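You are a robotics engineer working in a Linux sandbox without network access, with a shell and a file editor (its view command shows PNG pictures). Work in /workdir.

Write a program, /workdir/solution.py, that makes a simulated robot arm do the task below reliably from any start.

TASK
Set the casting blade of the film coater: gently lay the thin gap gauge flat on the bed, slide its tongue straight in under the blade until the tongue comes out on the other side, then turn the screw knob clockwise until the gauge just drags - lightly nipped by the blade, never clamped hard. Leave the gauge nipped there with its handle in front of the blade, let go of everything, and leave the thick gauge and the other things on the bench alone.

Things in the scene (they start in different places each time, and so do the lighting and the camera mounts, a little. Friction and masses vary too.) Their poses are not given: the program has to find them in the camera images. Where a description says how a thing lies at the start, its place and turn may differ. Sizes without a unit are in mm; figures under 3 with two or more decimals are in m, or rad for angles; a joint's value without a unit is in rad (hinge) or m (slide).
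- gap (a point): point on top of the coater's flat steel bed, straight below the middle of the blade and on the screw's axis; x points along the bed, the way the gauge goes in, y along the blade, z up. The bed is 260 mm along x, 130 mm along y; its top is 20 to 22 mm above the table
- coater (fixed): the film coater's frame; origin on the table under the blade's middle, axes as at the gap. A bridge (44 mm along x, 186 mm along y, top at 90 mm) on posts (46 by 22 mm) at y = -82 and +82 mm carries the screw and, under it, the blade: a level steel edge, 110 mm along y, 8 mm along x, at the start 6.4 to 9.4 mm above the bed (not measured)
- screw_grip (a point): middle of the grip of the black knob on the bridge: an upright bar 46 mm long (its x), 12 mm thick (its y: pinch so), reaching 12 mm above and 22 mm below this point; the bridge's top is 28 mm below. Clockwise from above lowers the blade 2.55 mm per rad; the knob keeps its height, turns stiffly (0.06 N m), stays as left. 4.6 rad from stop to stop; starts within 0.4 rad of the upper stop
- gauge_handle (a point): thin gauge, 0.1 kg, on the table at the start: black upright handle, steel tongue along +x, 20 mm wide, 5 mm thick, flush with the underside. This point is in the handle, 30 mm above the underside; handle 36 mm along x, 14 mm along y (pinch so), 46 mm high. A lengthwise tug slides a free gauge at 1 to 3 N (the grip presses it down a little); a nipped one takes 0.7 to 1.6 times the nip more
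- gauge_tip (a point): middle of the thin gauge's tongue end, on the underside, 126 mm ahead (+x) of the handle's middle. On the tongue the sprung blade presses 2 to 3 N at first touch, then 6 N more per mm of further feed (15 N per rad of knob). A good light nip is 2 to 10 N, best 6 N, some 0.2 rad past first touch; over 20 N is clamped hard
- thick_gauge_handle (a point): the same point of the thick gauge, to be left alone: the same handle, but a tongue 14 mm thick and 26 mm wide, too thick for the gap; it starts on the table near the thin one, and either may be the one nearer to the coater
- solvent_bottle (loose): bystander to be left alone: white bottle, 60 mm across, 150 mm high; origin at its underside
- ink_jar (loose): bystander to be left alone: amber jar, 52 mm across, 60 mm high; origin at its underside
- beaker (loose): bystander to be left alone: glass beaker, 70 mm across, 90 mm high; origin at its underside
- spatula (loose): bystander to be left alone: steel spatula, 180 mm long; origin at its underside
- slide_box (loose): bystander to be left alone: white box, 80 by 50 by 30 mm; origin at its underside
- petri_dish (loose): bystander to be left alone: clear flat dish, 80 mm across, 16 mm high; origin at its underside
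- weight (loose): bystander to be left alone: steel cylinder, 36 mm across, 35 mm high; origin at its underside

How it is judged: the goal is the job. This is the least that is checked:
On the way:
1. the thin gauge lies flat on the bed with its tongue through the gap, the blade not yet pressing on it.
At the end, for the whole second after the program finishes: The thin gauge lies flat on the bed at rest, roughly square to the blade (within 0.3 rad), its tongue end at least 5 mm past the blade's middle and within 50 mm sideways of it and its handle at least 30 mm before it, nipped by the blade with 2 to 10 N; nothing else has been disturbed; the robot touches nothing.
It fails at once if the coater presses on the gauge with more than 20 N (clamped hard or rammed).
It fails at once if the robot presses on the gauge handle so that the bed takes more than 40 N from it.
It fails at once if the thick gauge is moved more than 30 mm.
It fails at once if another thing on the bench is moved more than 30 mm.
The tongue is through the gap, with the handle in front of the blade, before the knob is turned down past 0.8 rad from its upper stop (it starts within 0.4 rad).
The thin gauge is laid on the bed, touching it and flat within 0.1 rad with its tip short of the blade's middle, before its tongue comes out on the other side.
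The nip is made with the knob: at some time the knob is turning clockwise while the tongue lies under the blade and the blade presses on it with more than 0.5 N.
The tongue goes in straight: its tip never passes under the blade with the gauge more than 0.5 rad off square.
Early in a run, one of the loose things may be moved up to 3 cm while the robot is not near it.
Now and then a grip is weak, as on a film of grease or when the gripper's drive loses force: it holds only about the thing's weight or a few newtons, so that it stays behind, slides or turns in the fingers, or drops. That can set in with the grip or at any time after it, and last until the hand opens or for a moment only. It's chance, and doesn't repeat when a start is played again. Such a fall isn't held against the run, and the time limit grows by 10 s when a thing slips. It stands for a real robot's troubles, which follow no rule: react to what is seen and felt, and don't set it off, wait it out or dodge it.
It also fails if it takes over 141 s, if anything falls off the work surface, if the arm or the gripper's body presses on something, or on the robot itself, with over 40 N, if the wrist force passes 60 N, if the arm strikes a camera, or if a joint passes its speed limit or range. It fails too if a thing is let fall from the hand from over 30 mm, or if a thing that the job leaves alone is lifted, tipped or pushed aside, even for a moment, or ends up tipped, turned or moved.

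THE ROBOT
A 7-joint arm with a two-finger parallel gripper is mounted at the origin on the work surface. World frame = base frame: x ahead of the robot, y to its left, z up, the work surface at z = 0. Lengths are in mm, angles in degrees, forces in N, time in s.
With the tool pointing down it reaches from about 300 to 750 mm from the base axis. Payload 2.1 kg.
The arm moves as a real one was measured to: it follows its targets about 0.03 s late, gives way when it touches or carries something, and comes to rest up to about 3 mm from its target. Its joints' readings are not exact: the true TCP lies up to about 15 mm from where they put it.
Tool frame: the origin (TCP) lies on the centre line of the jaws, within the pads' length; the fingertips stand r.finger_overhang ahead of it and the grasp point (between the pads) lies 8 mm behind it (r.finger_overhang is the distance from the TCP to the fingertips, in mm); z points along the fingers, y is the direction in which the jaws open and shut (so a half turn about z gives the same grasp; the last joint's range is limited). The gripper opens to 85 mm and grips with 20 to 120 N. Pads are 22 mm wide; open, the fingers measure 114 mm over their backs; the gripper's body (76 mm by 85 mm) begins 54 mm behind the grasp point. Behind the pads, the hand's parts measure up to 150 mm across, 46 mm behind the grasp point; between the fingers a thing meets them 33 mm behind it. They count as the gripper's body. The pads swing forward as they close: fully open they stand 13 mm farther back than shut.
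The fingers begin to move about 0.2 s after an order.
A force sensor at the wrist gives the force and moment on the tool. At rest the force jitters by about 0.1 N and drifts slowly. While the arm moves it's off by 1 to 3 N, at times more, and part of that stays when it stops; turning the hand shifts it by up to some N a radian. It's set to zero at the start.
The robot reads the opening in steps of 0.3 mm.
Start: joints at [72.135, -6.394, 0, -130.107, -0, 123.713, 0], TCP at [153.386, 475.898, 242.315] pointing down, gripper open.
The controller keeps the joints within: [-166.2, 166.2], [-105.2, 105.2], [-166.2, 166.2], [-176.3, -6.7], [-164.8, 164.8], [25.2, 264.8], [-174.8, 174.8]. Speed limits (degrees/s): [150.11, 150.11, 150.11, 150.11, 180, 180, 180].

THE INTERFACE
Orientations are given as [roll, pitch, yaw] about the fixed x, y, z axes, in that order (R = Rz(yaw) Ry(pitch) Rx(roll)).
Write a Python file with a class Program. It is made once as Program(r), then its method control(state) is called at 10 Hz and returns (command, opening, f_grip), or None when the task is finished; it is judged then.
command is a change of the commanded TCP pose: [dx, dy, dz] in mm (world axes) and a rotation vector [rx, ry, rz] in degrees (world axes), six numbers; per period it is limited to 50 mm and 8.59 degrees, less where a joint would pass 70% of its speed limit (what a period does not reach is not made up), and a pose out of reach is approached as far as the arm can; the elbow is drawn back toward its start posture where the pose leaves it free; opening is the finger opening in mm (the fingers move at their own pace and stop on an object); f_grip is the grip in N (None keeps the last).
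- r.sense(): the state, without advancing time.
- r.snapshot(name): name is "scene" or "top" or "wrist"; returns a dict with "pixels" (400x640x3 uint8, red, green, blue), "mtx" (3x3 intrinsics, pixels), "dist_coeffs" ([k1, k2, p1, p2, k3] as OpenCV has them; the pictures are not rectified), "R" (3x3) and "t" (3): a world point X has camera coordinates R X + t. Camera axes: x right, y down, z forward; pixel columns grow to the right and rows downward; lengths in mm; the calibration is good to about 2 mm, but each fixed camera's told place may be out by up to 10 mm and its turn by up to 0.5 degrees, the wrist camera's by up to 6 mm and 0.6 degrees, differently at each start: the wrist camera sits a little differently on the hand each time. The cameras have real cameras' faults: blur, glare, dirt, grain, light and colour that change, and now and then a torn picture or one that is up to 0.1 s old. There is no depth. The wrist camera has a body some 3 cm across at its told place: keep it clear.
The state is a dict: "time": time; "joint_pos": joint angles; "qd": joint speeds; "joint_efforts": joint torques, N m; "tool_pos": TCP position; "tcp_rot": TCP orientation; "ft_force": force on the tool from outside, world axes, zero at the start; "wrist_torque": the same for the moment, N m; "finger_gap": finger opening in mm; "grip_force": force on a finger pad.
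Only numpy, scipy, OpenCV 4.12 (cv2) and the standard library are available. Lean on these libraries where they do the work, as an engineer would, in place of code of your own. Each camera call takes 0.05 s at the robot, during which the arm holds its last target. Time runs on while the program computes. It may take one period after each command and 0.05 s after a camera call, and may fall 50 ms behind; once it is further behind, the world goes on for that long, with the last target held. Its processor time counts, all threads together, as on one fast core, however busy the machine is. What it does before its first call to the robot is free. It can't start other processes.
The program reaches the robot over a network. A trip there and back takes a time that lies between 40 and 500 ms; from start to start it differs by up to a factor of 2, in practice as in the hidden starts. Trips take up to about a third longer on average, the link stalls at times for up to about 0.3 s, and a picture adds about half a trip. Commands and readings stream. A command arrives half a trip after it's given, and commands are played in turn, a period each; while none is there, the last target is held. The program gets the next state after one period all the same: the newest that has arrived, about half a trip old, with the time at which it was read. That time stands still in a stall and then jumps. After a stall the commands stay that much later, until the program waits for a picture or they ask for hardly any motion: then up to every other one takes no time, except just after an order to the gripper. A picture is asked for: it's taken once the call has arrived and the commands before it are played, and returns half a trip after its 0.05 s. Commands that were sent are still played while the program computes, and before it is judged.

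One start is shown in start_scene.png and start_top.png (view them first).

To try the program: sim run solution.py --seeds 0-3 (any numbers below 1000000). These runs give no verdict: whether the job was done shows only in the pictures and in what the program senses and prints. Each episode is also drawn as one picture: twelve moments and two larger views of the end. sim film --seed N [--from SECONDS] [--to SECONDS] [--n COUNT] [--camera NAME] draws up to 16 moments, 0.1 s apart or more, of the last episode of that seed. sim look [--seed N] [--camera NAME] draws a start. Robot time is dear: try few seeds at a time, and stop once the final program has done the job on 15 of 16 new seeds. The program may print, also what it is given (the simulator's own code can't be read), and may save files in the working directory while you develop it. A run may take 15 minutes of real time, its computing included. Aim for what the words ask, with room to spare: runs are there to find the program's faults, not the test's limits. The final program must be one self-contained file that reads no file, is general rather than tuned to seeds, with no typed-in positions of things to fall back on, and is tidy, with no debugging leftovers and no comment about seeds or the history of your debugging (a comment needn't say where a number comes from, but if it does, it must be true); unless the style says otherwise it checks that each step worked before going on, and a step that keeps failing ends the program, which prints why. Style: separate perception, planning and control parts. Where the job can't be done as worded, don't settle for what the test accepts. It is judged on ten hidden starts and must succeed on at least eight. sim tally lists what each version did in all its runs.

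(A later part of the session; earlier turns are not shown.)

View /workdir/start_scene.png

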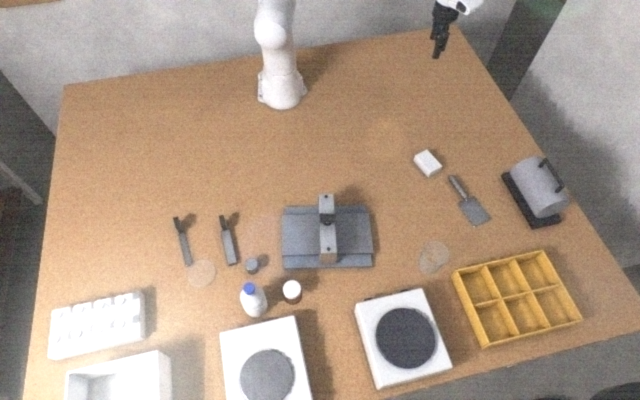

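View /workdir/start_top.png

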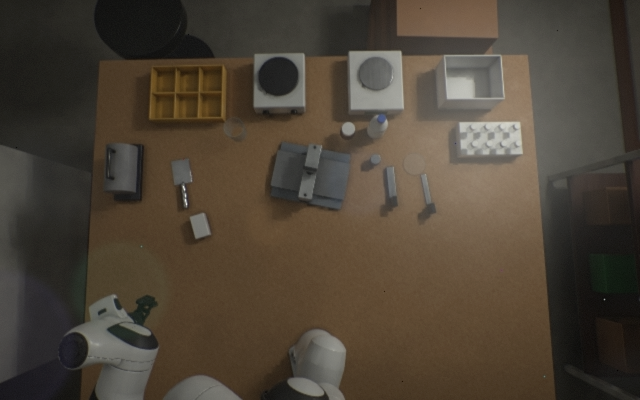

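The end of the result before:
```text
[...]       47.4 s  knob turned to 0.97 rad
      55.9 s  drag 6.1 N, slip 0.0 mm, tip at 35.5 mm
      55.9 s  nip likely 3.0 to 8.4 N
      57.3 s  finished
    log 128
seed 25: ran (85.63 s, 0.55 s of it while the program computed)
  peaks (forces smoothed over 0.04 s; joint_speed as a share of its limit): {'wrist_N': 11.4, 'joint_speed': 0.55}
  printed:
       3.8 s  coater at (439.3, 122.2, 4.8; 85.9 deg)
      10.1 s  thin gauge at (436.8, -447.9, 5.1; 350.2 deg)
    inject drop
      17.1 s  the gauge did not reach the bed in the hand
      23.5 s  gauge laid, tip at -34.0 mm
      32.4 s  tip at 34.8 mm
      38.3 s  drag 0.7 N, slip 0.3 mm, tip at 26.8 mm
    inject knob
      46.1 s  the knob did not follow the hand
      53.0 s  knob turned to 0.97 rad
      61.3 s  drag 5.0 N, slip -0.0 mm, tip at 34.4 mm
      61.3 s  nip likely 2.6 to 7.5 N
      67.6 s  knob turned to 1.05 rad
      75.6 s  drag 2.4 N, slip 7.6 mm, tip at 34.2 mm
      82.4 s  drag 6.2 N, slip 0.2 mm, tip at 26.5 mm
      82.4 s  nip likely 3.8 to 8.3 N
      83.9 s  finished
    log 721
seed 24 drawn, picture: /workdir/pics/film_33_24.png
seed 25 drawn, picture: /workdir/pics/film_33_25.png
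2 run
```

```bash
cd /workdir; sim run solution.py --seeds 100-107
```

```text
seed 100: ran (68.82 s, 0.33 s of it while the program computed)
  peaks (forces smoothed over 0.04 s; joint_speed as a share of its limit): {'wrist_N': 7.71, 'joint_speed': 0.53}
  printed:
       4.7 s  coater at (569.2, -3.6, 5.5; 73.3 deg)
      10.9 s  thin gauge at (545.8, -200.1, 5.9; 7.8 deg)
      25.5 s  gauge laid, tip at -16.0 mm
      33.2 s  tip at -14.5 mm
      41.0 s  tip at 33.7 mm
      47.4 s  drag 0.9 N, slip -0.1 mm, tip at 42.4 mm
      55.8 s  knob turned to 0.97 rad
      65.3 s  drag 6.4 N, slip -0.0 mm, tip at 33.6 mm
      65.3 s  nip likely 3.1 to 8.6 N
      67.0 s  finished
seed 101: ran (62.36 s, 0.17 s of it while the program computed)
  peaks (forces smoothed over 0.04 s; joint_speed as a share of its limit): {'wrist_N': 8.87, 'joint_speed': 0.52}
  printed:
       4.3 s  coater at (544.5, 75.7, 5.9; 94.5 deg)
       8.1 s  thin gauge at (438.9, -173.3, 6.2; 22.9 deg)
      22.2 s  gauge laid, tip at -15.6 mm
      29.8 s  tip at 33.1 mm
      35.8 s  drag 0.7 N, slip 0.1 mm, tip at 42.0 mm
      43.9 s  knob turned to 0.97 rad
      52.0 s  drag 0.4 N, slip 8.5 mm, tip at 41.7 mm
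      59.0 s  drag 7.0 N, slip 0.5 mm, tip at 34.6 mm
      59.0 s  nip likely 3.5 to 8.9 N
      60.6 s  finished
seed 102: ran (81.49 s, 0.17 s of it while the program computed)
  peaks (forces smoothed over 0.04 s; joint_speed as a share of its limit): {'wrist_N': 11.36, 'joint_speed': 0.54}
  printed:
       4.1 s  coater at (540.6, 94.8, 5.2; 83.3 deg)
       9.1 s  thin gauge at (381.4, -451.6, 5.6; -4.8 deg)
      24.1 s  gauge laid, tip at -15.9 mm
      31.1 s  tip at 34.1 mm
      36.9 s  drag 1.1 N, slip 0.2 mm, tip at 26.4 mm
      45.5 s  knob turned to 0.97 rad
      55.1 s  drag 9.6 N, slip -0.4 mm, tip at 34.3 mm
      55.1 s  nip likely 4.7 to 9.3 N
      61.2 s  knob turned to 0.90 rad
      70.8 s  drag 9.1 N, slip 10.8 mm, tip at 32.2 mm
      78.2 s  drag 8.6 N, slip 0.1 mm, tip at 40.2 mm
      78.2 s  nip likely 4.2 to 8.3 N
      79.8 s  finished
seed 103: ran (67.08 s, 0.19 s of it while the program computed)
  peaks (forces smoothed over 0.04 s; joint_speed as a share of its limit): {'wrist_N': 7.89, 'joint_speed': 0.54}
  printed:
       3.5 s  coater at (529.6, 134.1, 4.9; 104.0 deg)
       9.4 s  thin gauge at (396.9, -383.7, 5.3; 334.4 deg)
      23.9 s  gauge laid, tip at -16.2 mm
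      30.0 s  tip at 33.2 mm
      35.0 s  drag 1.1 N, slip -0.3 mm, tip at 39.3 mm
      42.2 s  knob turned to 0.97 rad
      49.5 s  drag 1.0 N, slip 0.3 mm, tip at 32.4 mm
      49.5 s  nip likely 0.0 to 0.0 N
      55.7 s  knob turned to 1.41 rad
      64.0 s  drag 7.0 N, slip -0.3 mm, tip at 38.3 mm
      64.0 s  nip likely 3.3 to 8.7 N
      65.5 s  finished
seed 104: ran (69.61 s, 0.25 s of it while the program computed)
  peaks (forces smoothed over 0.04 s; joint_speed as a share of its limit): {'wrist_N': 6.5, 'joint_speed': 0.54}
  printed:
       3.8 s  coater at (521.3, 87.9, 5.3; 76.8 deg)
       7.7 s  thin gauge at (397.3, -287.6, 5.5; 10.4 deg)
      24.5 s  gauge laid, tip at -15.6 mm
      31.2 s  tip at 33.6 mm
      36.7 s  drag 0.8 N, slip -0.2 mm, tip at 41.2 mm
      44.5 s  knob turned to 0.97 rad
      52.5 s  drag 5.6 N, slip 0.4 mm, tip at 34.5 mm
      52.5 s  nip likely 2.8 to 8.1 N
      58.1 s  knob turned to 1.01 rad
      66.6 s  drag 6.2 N, slip 0.3 mm, tip at 27.2 mm
      66.6 s  nip likely 3.4 to 8.3 N
      67.9 s  finished
seed 105: ran (53.1 s, 0.25 s of it while the program computed)
  peaks (forces smoothed over 0.04 s; joint_speed as a share of its limit): {'wrist_N': 10.1, 'joint_speed': 0.55}
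  printed:
       3.5 s  coater at (500.3, 152.2, 5.7; 91.4 deg)
       7.9 s  thin gauge at (414.4, -406.3, 6.3; 350.3 deg)
      23.6 s  gauge laid, tip at -16.1 mm
      29.4 s  tip at 34.1 mm
      34.4 s  drag 0.9 N, slip 0.2 mm, tip at 28.2 mm
      41.5 s  knob turned to 0.97 rad
      50.1 s  drag 7.5 N, slip -0.2 mm, tip at 36.0 mm
      50.1 s  nip likely 3.6 to 9.0 N
      51.5 s  finished
seed 106: ran (74.45 s, 0.2 s of it while the program computed)
  peaks (forces smoothed over 0.04 s; joint_speed as a share of its limit): {'wrist_N': 9.09, 'joint_speed': 0.55}
  printed:
       4.4 s  coater at (573.4, 99.3, 4.6; 89.2 deg)
      10.5 s  thin gauge at (406.9, -441.3, 4.9; 8.6 deg)
      26.5 s  gauge laid, tip at -17.0 mm
      34.1 s  tip at 33.6 mm
      40.4 s  drag 0.8 N, slip -0.1 mm, tip at 42.6 mm
      48.1 s  knob turned to 0.97 rad
      55.9 s  drag 0.9 N, slip -0.4 mm, tip at 34.1 mm
      55.9 s  nip likely 0.0 to 0.0 N
      62.2 s  knob turned to 1.41 rad
      71.2 s  drag 5.9 N, slip 0.3 mm, tip at 26.7 mm
      71.2 s  nip likely 3.0 to 8.2 N
      72.8 s  finished
seed 107: ran (76.33 s, 0.36 s of it while the program computed)
  peaks (forces smoothed over 0.04 s; joint_speed as a share of its limit): {'wrist_N': 11.33, 'joint_speed': 0.53}
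  printed:
       3.8 s  coater at (602.1, 191.1, 6.3; 99.7 deg)
       8.9 s  thin gauge at (362.2, -484.8, 6.8; 335.4 deg)
      23.1 s  gauge laid, tip at -15.3 mm
      29.3 s  tip at 33.4 mm
      34.3 s  drag 0.9 N, slip -0.4 mm, tip at 39.6 mm
      41.5 s  knob turned to 0.97 rad
      48.3 s  drag 0.6 N, slip 7.1 mm, tip at 39.5 mm
      53.5 s  drag 0.7 N, slip 0.3 mm, tip at 33.4 mm
      53.5 s  nip likely 0.0 to 0.0 N
      59.7 s  knob turned to 1.41 rad
      66.8 s  drag 0.6 N, slip -7.5 mm, tip at 33.2 mm
      73.2 s  drag 6.8 N, slip -0.1 mm, tip at 40.1 mm
      73.2 s  nip likely 3.3 to 8.7 N
      74.7 s  finished
seed 100 drawn, picture: /workdir/pics/film_41_100.png
seed 101 drawn, picture: /workdir/pics/film_41_101.png
seed 102 drawn, picture: /workdir/pics/film_41_102.png
seed 103 drawn, picture: /workdir/pics/film_41_103.png
seed 104 drawn, picture: /workdir/pics/film_41_104.png
seed 105 drawn, picture: /workdir/pics/film_41_105.png
seed 106 drawn, picture: /workdir/pics/film_41_106.png
seed 107 drawn, picture: /workdir/pics/film_41_107.png
8 run
```

```bash
cd /workdir; sim run solution.py --seeds 108-115; python3 - <<'E'
import cv2,glob,numpy as np
for n,rng in enumerate((range(100,108),range(108,116))):
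    out=[]
    for s in rng:
        im=cv2.imread(sorted(glob.glob(f'pics/film_*_{s}.png'))[-1])
        a=cv2.resize(im[60:200,30:290],None,fx=1.6,fy=1.6,interpolation=cv2.INTER_CUBIC);b=cv2.resize(im[510:650,930:1190],None,fx=1.6,fy=1.6,interpolation=cv2.INTER_CUBIC)
        w=cv2.resize(im[675:,:600],(597,448));t=np.hstack([np.vstack([a,b]),w[:,50:550]]);cv2.putText(t,str(s),(5,20),0,.7,(0,255,255),2);out.append(t)
    cv2.imwrite(f'm{n}.png',np.vstack([np.hstack(out[i:i+2]) for i in range(0,8,2)]))
E
```

View /workdir/m0.png

View /workdir/m1.png

```text
seed 108: ran (88.77 s, 0.42 s of it while the program computed)
  peaks (forces smoothed over 0.04 s; joint_speed as a share of its limit): {'wrist_N': 11.4, 'joint_speed': 0.51}
  printed:
       4.5 s  coater at (604.7, 40.0, 5.3; 84.8 deg)
       8.3 s  thin gauge at (543.9, -271.0, 5.7; 17.3 deg)
      22.5 s  gauge laid, tip at -16.2 mm
      29.8 s  tip at 28.2 mm
      35.7 s  drag 1.1 N, slip 2.4 mm, tip at 38.8 mm
      43.8 s  knob turned to 0.97 rad
      51.8 s  drag 1.0 N, slip 0.3 mm, tip at 31.6 mm
      51.8 s  nip likely 0.0 to 0.0 N
      58.3 s  knob turned to 1.41 rad
      68.6 s  drag 9.8 N, slip -0.5 mm, tip at 40.2 mm
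      68.6 s  nip likely 4.8 to 9.2 N
      75.1 s  knob turned to 1.34 rad
      85.5 s  drag 8.5 N, slip 0.2 mm, tip at 30.7 mm
      85.5 s  nip likely 4.2 to 8.2 N
      87.1 s  finished
seed 109: ran (65.42 s, 0.24 s of it while the program computed)
  peaks (forces smoothed over 0.04 s; joint_speed as a share of its limit): {'wrist_N': 7.57, 'joint_speed': 0.52}
  printed:
       4.2 s  coater at (649.6, -13.0, 5.6; 100.1 deg)
       8.2 s  thin gauge at (366.7, -352.3, 5.7; 7.7 deg)
      21.0 s  gauge laid, tip at -15.1 mm
      27.1 s  tip at 34.4 mm
      32.3 s  drag 0.8 N, slip -0.2 mm, tip at 27.7 mm
      39.7 s  knob turned to 0.97 rad
      47.7 s  drag 0.9 N, slip 0.0 mm, tip at 36.5 mm
      47.7 s  nip likely 0.0 to 0.0 N
      53.7 s  knob turned to 1.41 rad
      62.3 s  drag 6.8 N, slip 0.3 mm, tip at 30.4 mm
      62.3 s  nip likely 3.3 to 8.7 N
      63.8 s  finished
seed 110: ran (86.14 s, 0.25 s of it while the program computed)
  peaks (forces smoothed over 0.04 s; joint_speed as a share of its limit): {'wrist_N': 8.71, 'joint_speed': 0.55}
  printed:
       4.0 s  coater at (541.3, 86.9, 4.4; 90.8 deg)
       7.7 s  thin gauge at (439.6, -204.4, 4.9; 10.5 deg)
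      20.9 s  gauge laid, tip at -16.2 mm
      27.6 s  tip at 33.5 mm
      33.3 s  drag 0.6 N, slip -0.1 mm, tip at 41.4 mm
      40.7 s  knob turned to 0.97 rad
      48.3 s  drag 0.8 N, slip 0.3 mm, tip at 33.4 mm
      48.3 s  nip likely 0.0 to 0.0 N
      54.3 s  knob turned to 1.41 rad
      61.8 s  drag 0.9 N, slip -0.1 mm, tip at 41.7 mm
      61.8 s  nip likely 0.0 to 0.0 N
      68.1 s  knob turned to 1.83 rad
      75.8 s  drag 0.3 N, slip 7.3 mm, tip at 41.5 mm
      83.0 s  drag 7.3 N, slip 0.5 mm, tip at 34.1 mm
      83.0 s  nip likely 3.8 to 8.7 N
      84.5 s  finished
seed 111: ran (62.79 s, 0.32 s of it while the program computed)
  peaks (forces smoothed over 0.04 s; joint_speed as a share of its limit): {'wrist_N': 9.81, 'joint_speed': 0.54}
  printed:
       4.1 s  coater at (600.8, -22.1, 5.7; 97.0 deg)
       7.7 s  thin gauge at (488.9, -260.7, 6.0; 11.6 deg)
      20.1 s  gauge laid, tip at -14.8 mm
      26.1 s  tip at 34.5 mm
      31.1 s  drag 0.9 N, slip -0.1 mm, tip at 27.7 mm
      38.5 s  knob turned to 0.97 rad
      45.9 s  drag 3.1 N, slip -0.2 mm, tip at 34.9 mm
      45.9 s  nip likely 0.0 to 5.3 N
      51.5 s  knob turned to 1.16 rad
      59.7 s  drag 5.7 N, slip 0.3 mm, tip at 27.8 mm
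      59.7 s  nip likely 5.0 to 7.6 N
      61.2 s  finished
seed 112: ran (65.87 s, 0.35 s of it while the program computed)
  peaks (forces smoothed over 0.04 s; joint_speed as a share of its limit): {'wrist_N': 8.9, 'joint_speed': 0.55}
  printed:
       3.7 s  coater at (529.0, 103.2, 5.6; 73.0 deg)
       9.7 s  thin gauge at (573.5, -276.3, 6.3; 35.7 deg)
      23.0 s  gauge laid, tip at -16.8 mm
      29.1 s  tip at 34.1 mm
      34.1 s  drag 1.2 N, slip 0.1 mm, tip at 27.3 mm
      41.7 s  knob turned to 0.97 rad
      49.4 s  drag 5.4 N, slip 0.1 mm, tip at 34.6 mm
      49.4 s  nip likely 2.6 to 7.3 N
      54.8 s  knob turned to 1.06 rad
      62.8 s  drag 7.0 N, slip -0.2 mm, tip at 28.3 mm
      62.8 s  nip likely 3.9 to 8.4 N
      64.3 s  finished
seed 113: ran (66.57 s, 0.28 s of it while the program computed)
  peaks (forces smoothed over 0.04 s; joint_speed as a share of its limit): {'wrist_N': 8.04, 'joint_speed': 0.55}
  printed:
       3.9 s  coater at (494.2, 125.6, 4.6; 94.7 deg)
       7.7 s  thin gauge at (587.2, -165.9, 5.0; 0.3 deg)
      21.8 s  gauge laid, tip at -16.0 mm
      28.7 s  tip at 33.4 mm
      34.0 s  drag 0.7 N, slip -0.0 mm, tip at 41.5 mm
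      41.4 s  knob turned to 0.97 rad
      48.6 s  drag 0.9 N, slip 0.9 mm, tip at 34.9 mm
      48.6 s  nip likely 0.0 to 0.0 N
      54.7 s  knob turned to 1.41 rad
      63.4 s  drag 7.0 N, slip 0.0 mm, tip at 27.1 mm
      63.4 s  nip likely 3.5 to 8.8 N
      64.9 s  finished
seed 114: ran (104.07 s, 0.38 s of it while the program computed)
  peaks (forces smoothed over 0.04 s; joint_speed as a share of its limit): {'wrist_N': 10.7, 'joint_speed': 0.54}
  printed:
       4.5 s  coater at (486.2, 107.4, 4.7; 98.4 deg)
      10.8 s  thin gauge at (411.7, -385.1, 5.0; 342.3 deg)
      27.6 s  gauge laid, tip at -15.9 mm
      35.8 s  tip at 33.5 mm
      42.3 s  drag 0.9 N, slip -0.2 mm, tip at 42.4 mm
      50.9 s  knob turned to 0.97 rad
      59.7 s  drag 1.4 N, slip 11.9 mm, tip at 44.4 mm
      66.5 s  drag 1.8 N, slip 0.2 mm, tip at 34.4 mm
      66.5 s  nip likely 0.0 to 0.0 N
      73.6 s  knob turned to 1.40 rad
      83.6 s  drag 9.0 N, slip 0.5 mm, tip at 26.3 mm
      83.6 s  nip likely 4.5 to 9.5 N
      90.4 s  knob turned to 1.34 rad
     100.7 s  drag 8.5 N, slip -0.2 mm, tip at 35.2 mm
     100.7 s  nip likely 4.2 to 8.9 N
     102.3 s  finished
seed 115: ran (64.3 s, 0.4 s of it while the program computed)
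  peaks (forces smoothed over 0.04 s; joint_speed as a share of its limit): {'wrist_N': 10.69, 'joint_speed': 0.56}
  printed:
       3.7 s  coater at (478.3, 121.8, 4.4; 102.5 deg)
       7.9 s  thin gauge at (368.2, -363.1, 4.6; 1.4 deg)
      20.9 s  gauge laid, tip at -15.7 mm
      27.2 s  tip at 33.4 mm
      32.3 s  drag 1.2 N, slip -0.2 mm, tip at 40.9 mm
      39.6 s  knob turned to 0.97 rad
      46.5 s  drag 1.0 N, slip 0.5 mm, tip at 34.8 mm
      46.5 s  nip likely 0.0 to 0.0 N
      52.5 s  knob turned to 1.41 rad
      61.2 s  drag 8.8 N, slip 0.3 mm, tip at 28.9 mm
      61.2 s  nip likely 4.2 to 9.1 N
      62.7 s  finished
seed 108 drawn, picture: /workdir/pics/film_49_108.png
seed 109 drawn, picture: /workdir/pics/film_49_109.png
seed 110 drawn, picture: /workdir/pics/film_49_110.png
seed 111 drawn, picture: /workdir/pics/film_49_111.png
seed 112 drawn, picture: /workdir/pics/film_49_112.png
seed 113 drawn, picture: /workdir/pics/film_49_113.png
seed 114 drawn, picture: /workdir/pics/film_49_114.png
seed 115 drawn, picture: /workdir/pics/film_49_115.png
8 run
```

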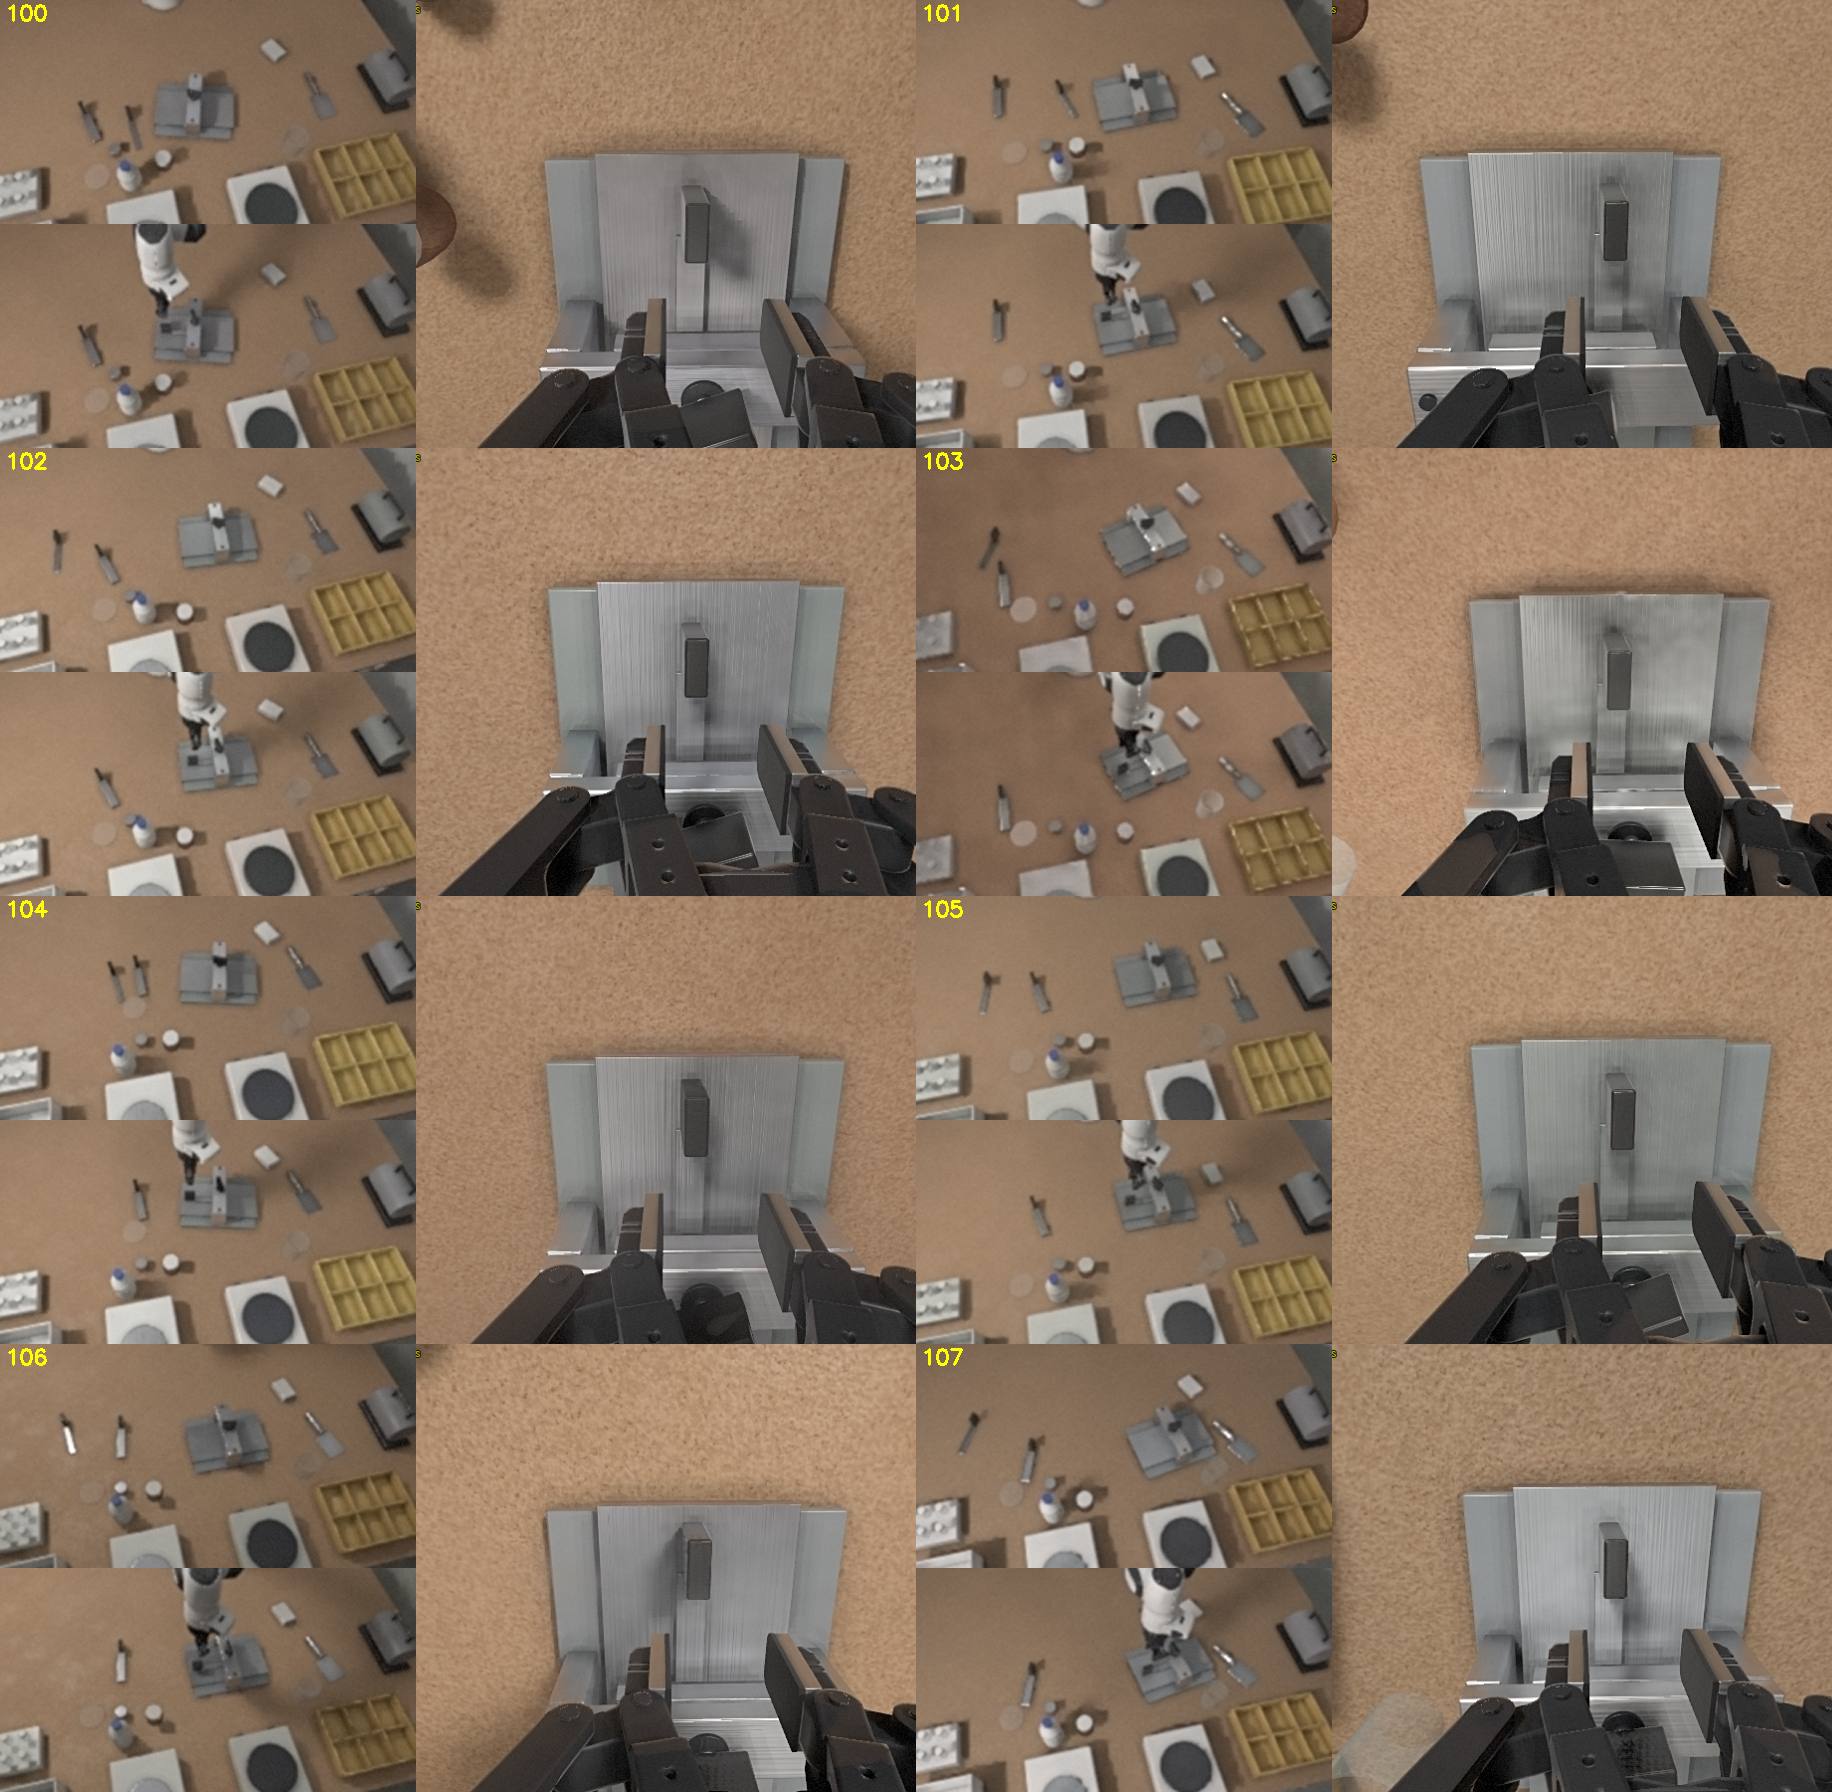

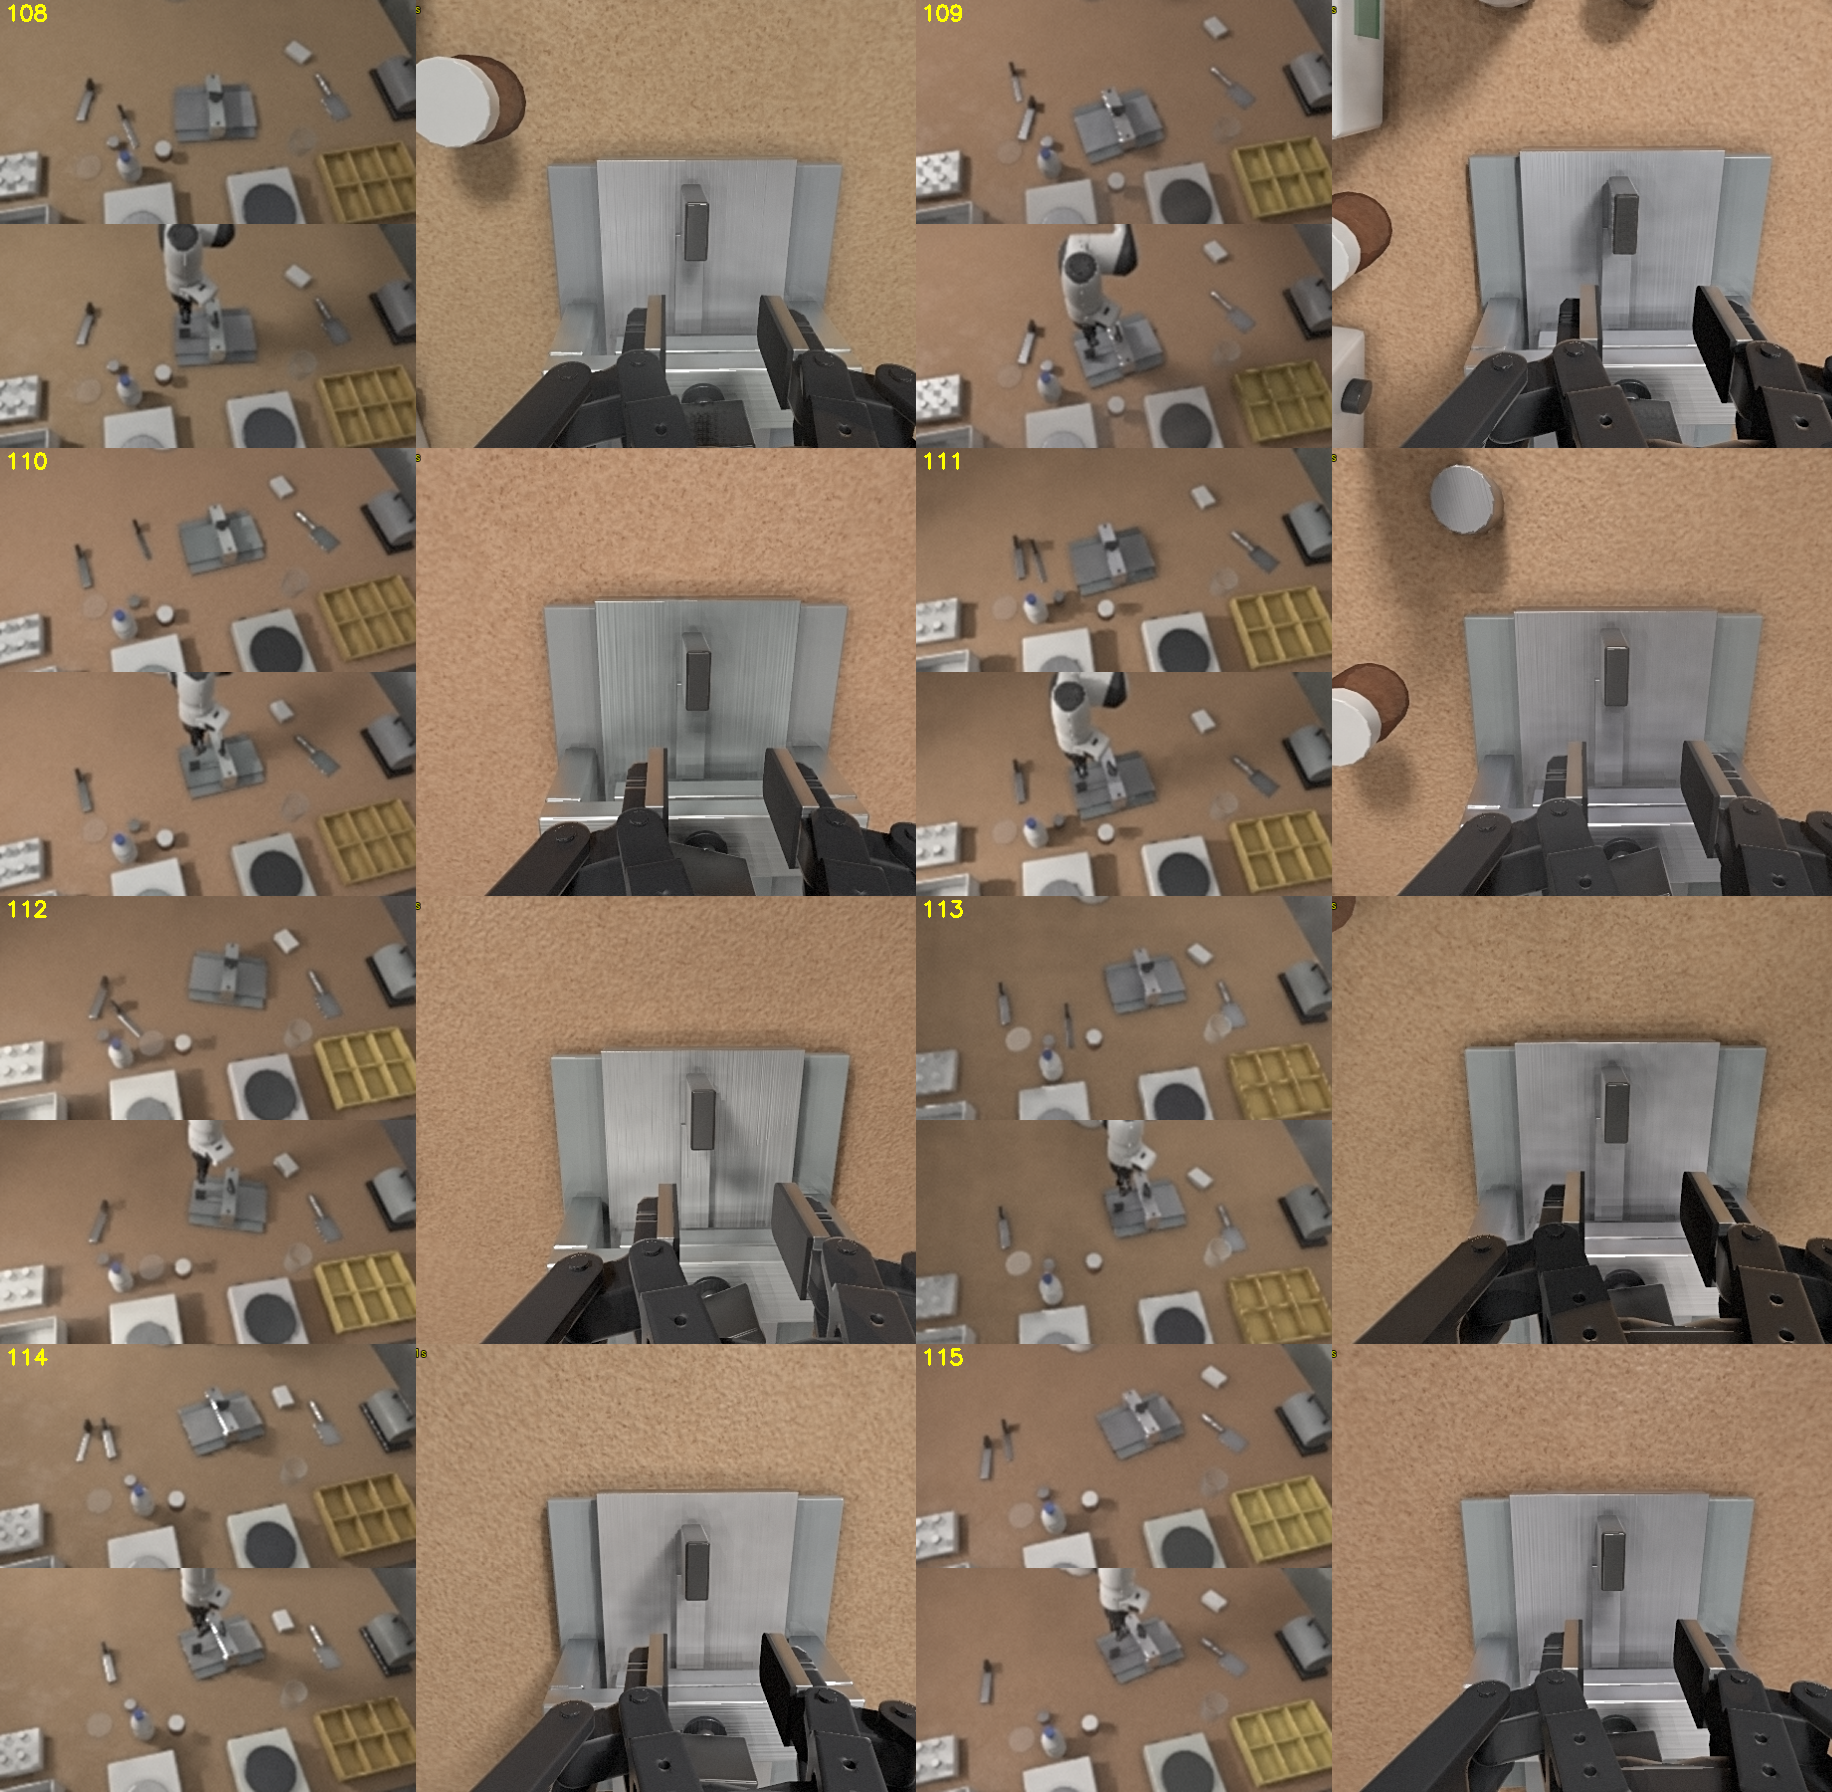

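```bash
cd /workdir; python3 - <<'E'
import cv2,glob,numpy as np
out=[]
for s in range(100,116):
    im=cv2.imread(sorted(glob.glob(f'pics/film_*_{s}.png'))[-1])
    a=im[60:200,30:290];b=im[510:650,930:1190]
    d=cv2.absdiff(a,b).max(2);o=(a*.6).astype('u1');o[d>28]=(0,0,255)
    o=cv2.resize(o,None,fx=1.8,fy=1.8);cv2.putText(o,str(s),(5,20),0,.7,(0,255,255),2);out.append(o)
cv2.imwrite('m.png',np.vstack([np.hstack(out[i:i+4]) for i in range(0,16,4)]))
E
sim tally | tail -12; grep -n -i "seed\|open(\|pickle\|debug" solution.py; awk 'length>120' solution.py; wc -l solution.py
```

View /workdir/m.png

```text
version 1, probe.py: 1 runs, on seeds 3; peak wrist force 3 N, highest fall 0 mm, largest shift of a thing to be left alone 0 mm
version 2, e.py: 3 runs, on seeds 0-2; peak wrist force 40 N, highest fall 0 mm, largest shift of a thing to be left alone 424 mm
version 3, dev.py: 3 runs, on seeds 0-2; peak wrist force 11 N, highest fall 2 mm, largest shift of a thing to be left alone 0 mm
version 4, dev.py: 6 runs, on seeds 3-8; peak wrist force 12 N, highest fall 1 mm, largest shift of a thing to be left alone 0 mm
version 5, dev.py: 6 runs, on seeds 6-11; peak wrist force 22 N, highest fall 0 mm, largest shift of a thing to be left alone 0 mm
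version 6, devi.py: 6 runs, on seeds 12-17; peak wrist force 11 N, highest fall 46 mm, largest shift of a thing to be left alone 0 mm
version 7, dev.py: 6 runs, on seeds 18-23; peak wrist force 10 N, highest fall 3 mm, largest shift of a thing to be left alone 0 mm
version 8, devi.py: 2 runs, on seeds 24-25; peak wrist force 11 N, highest fall 16 mm, largest shift of a thing to be left alone 0 mm
version 9, solution.py as it stands: 16 runs, on seeds 100-115; peak wrist force 11 N, highest fall 0 mm, largest shift of a thing to be left alone 0 mm
1001 solution.py
```

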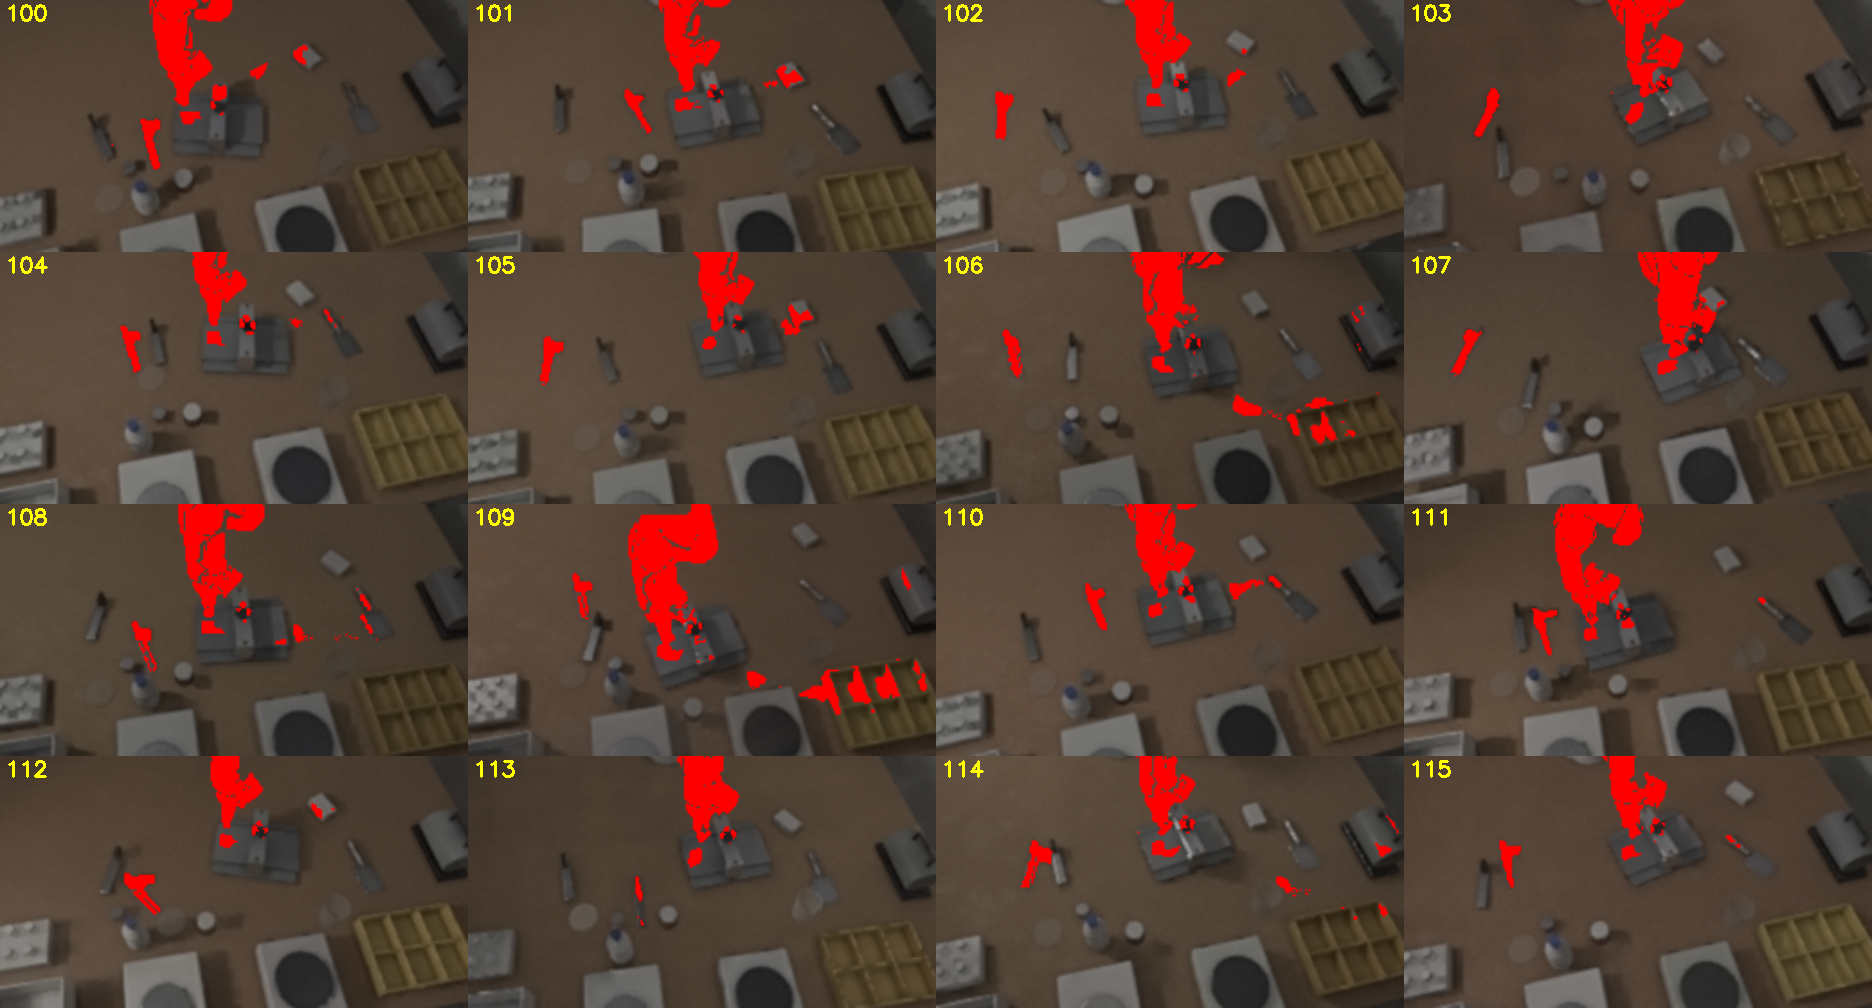

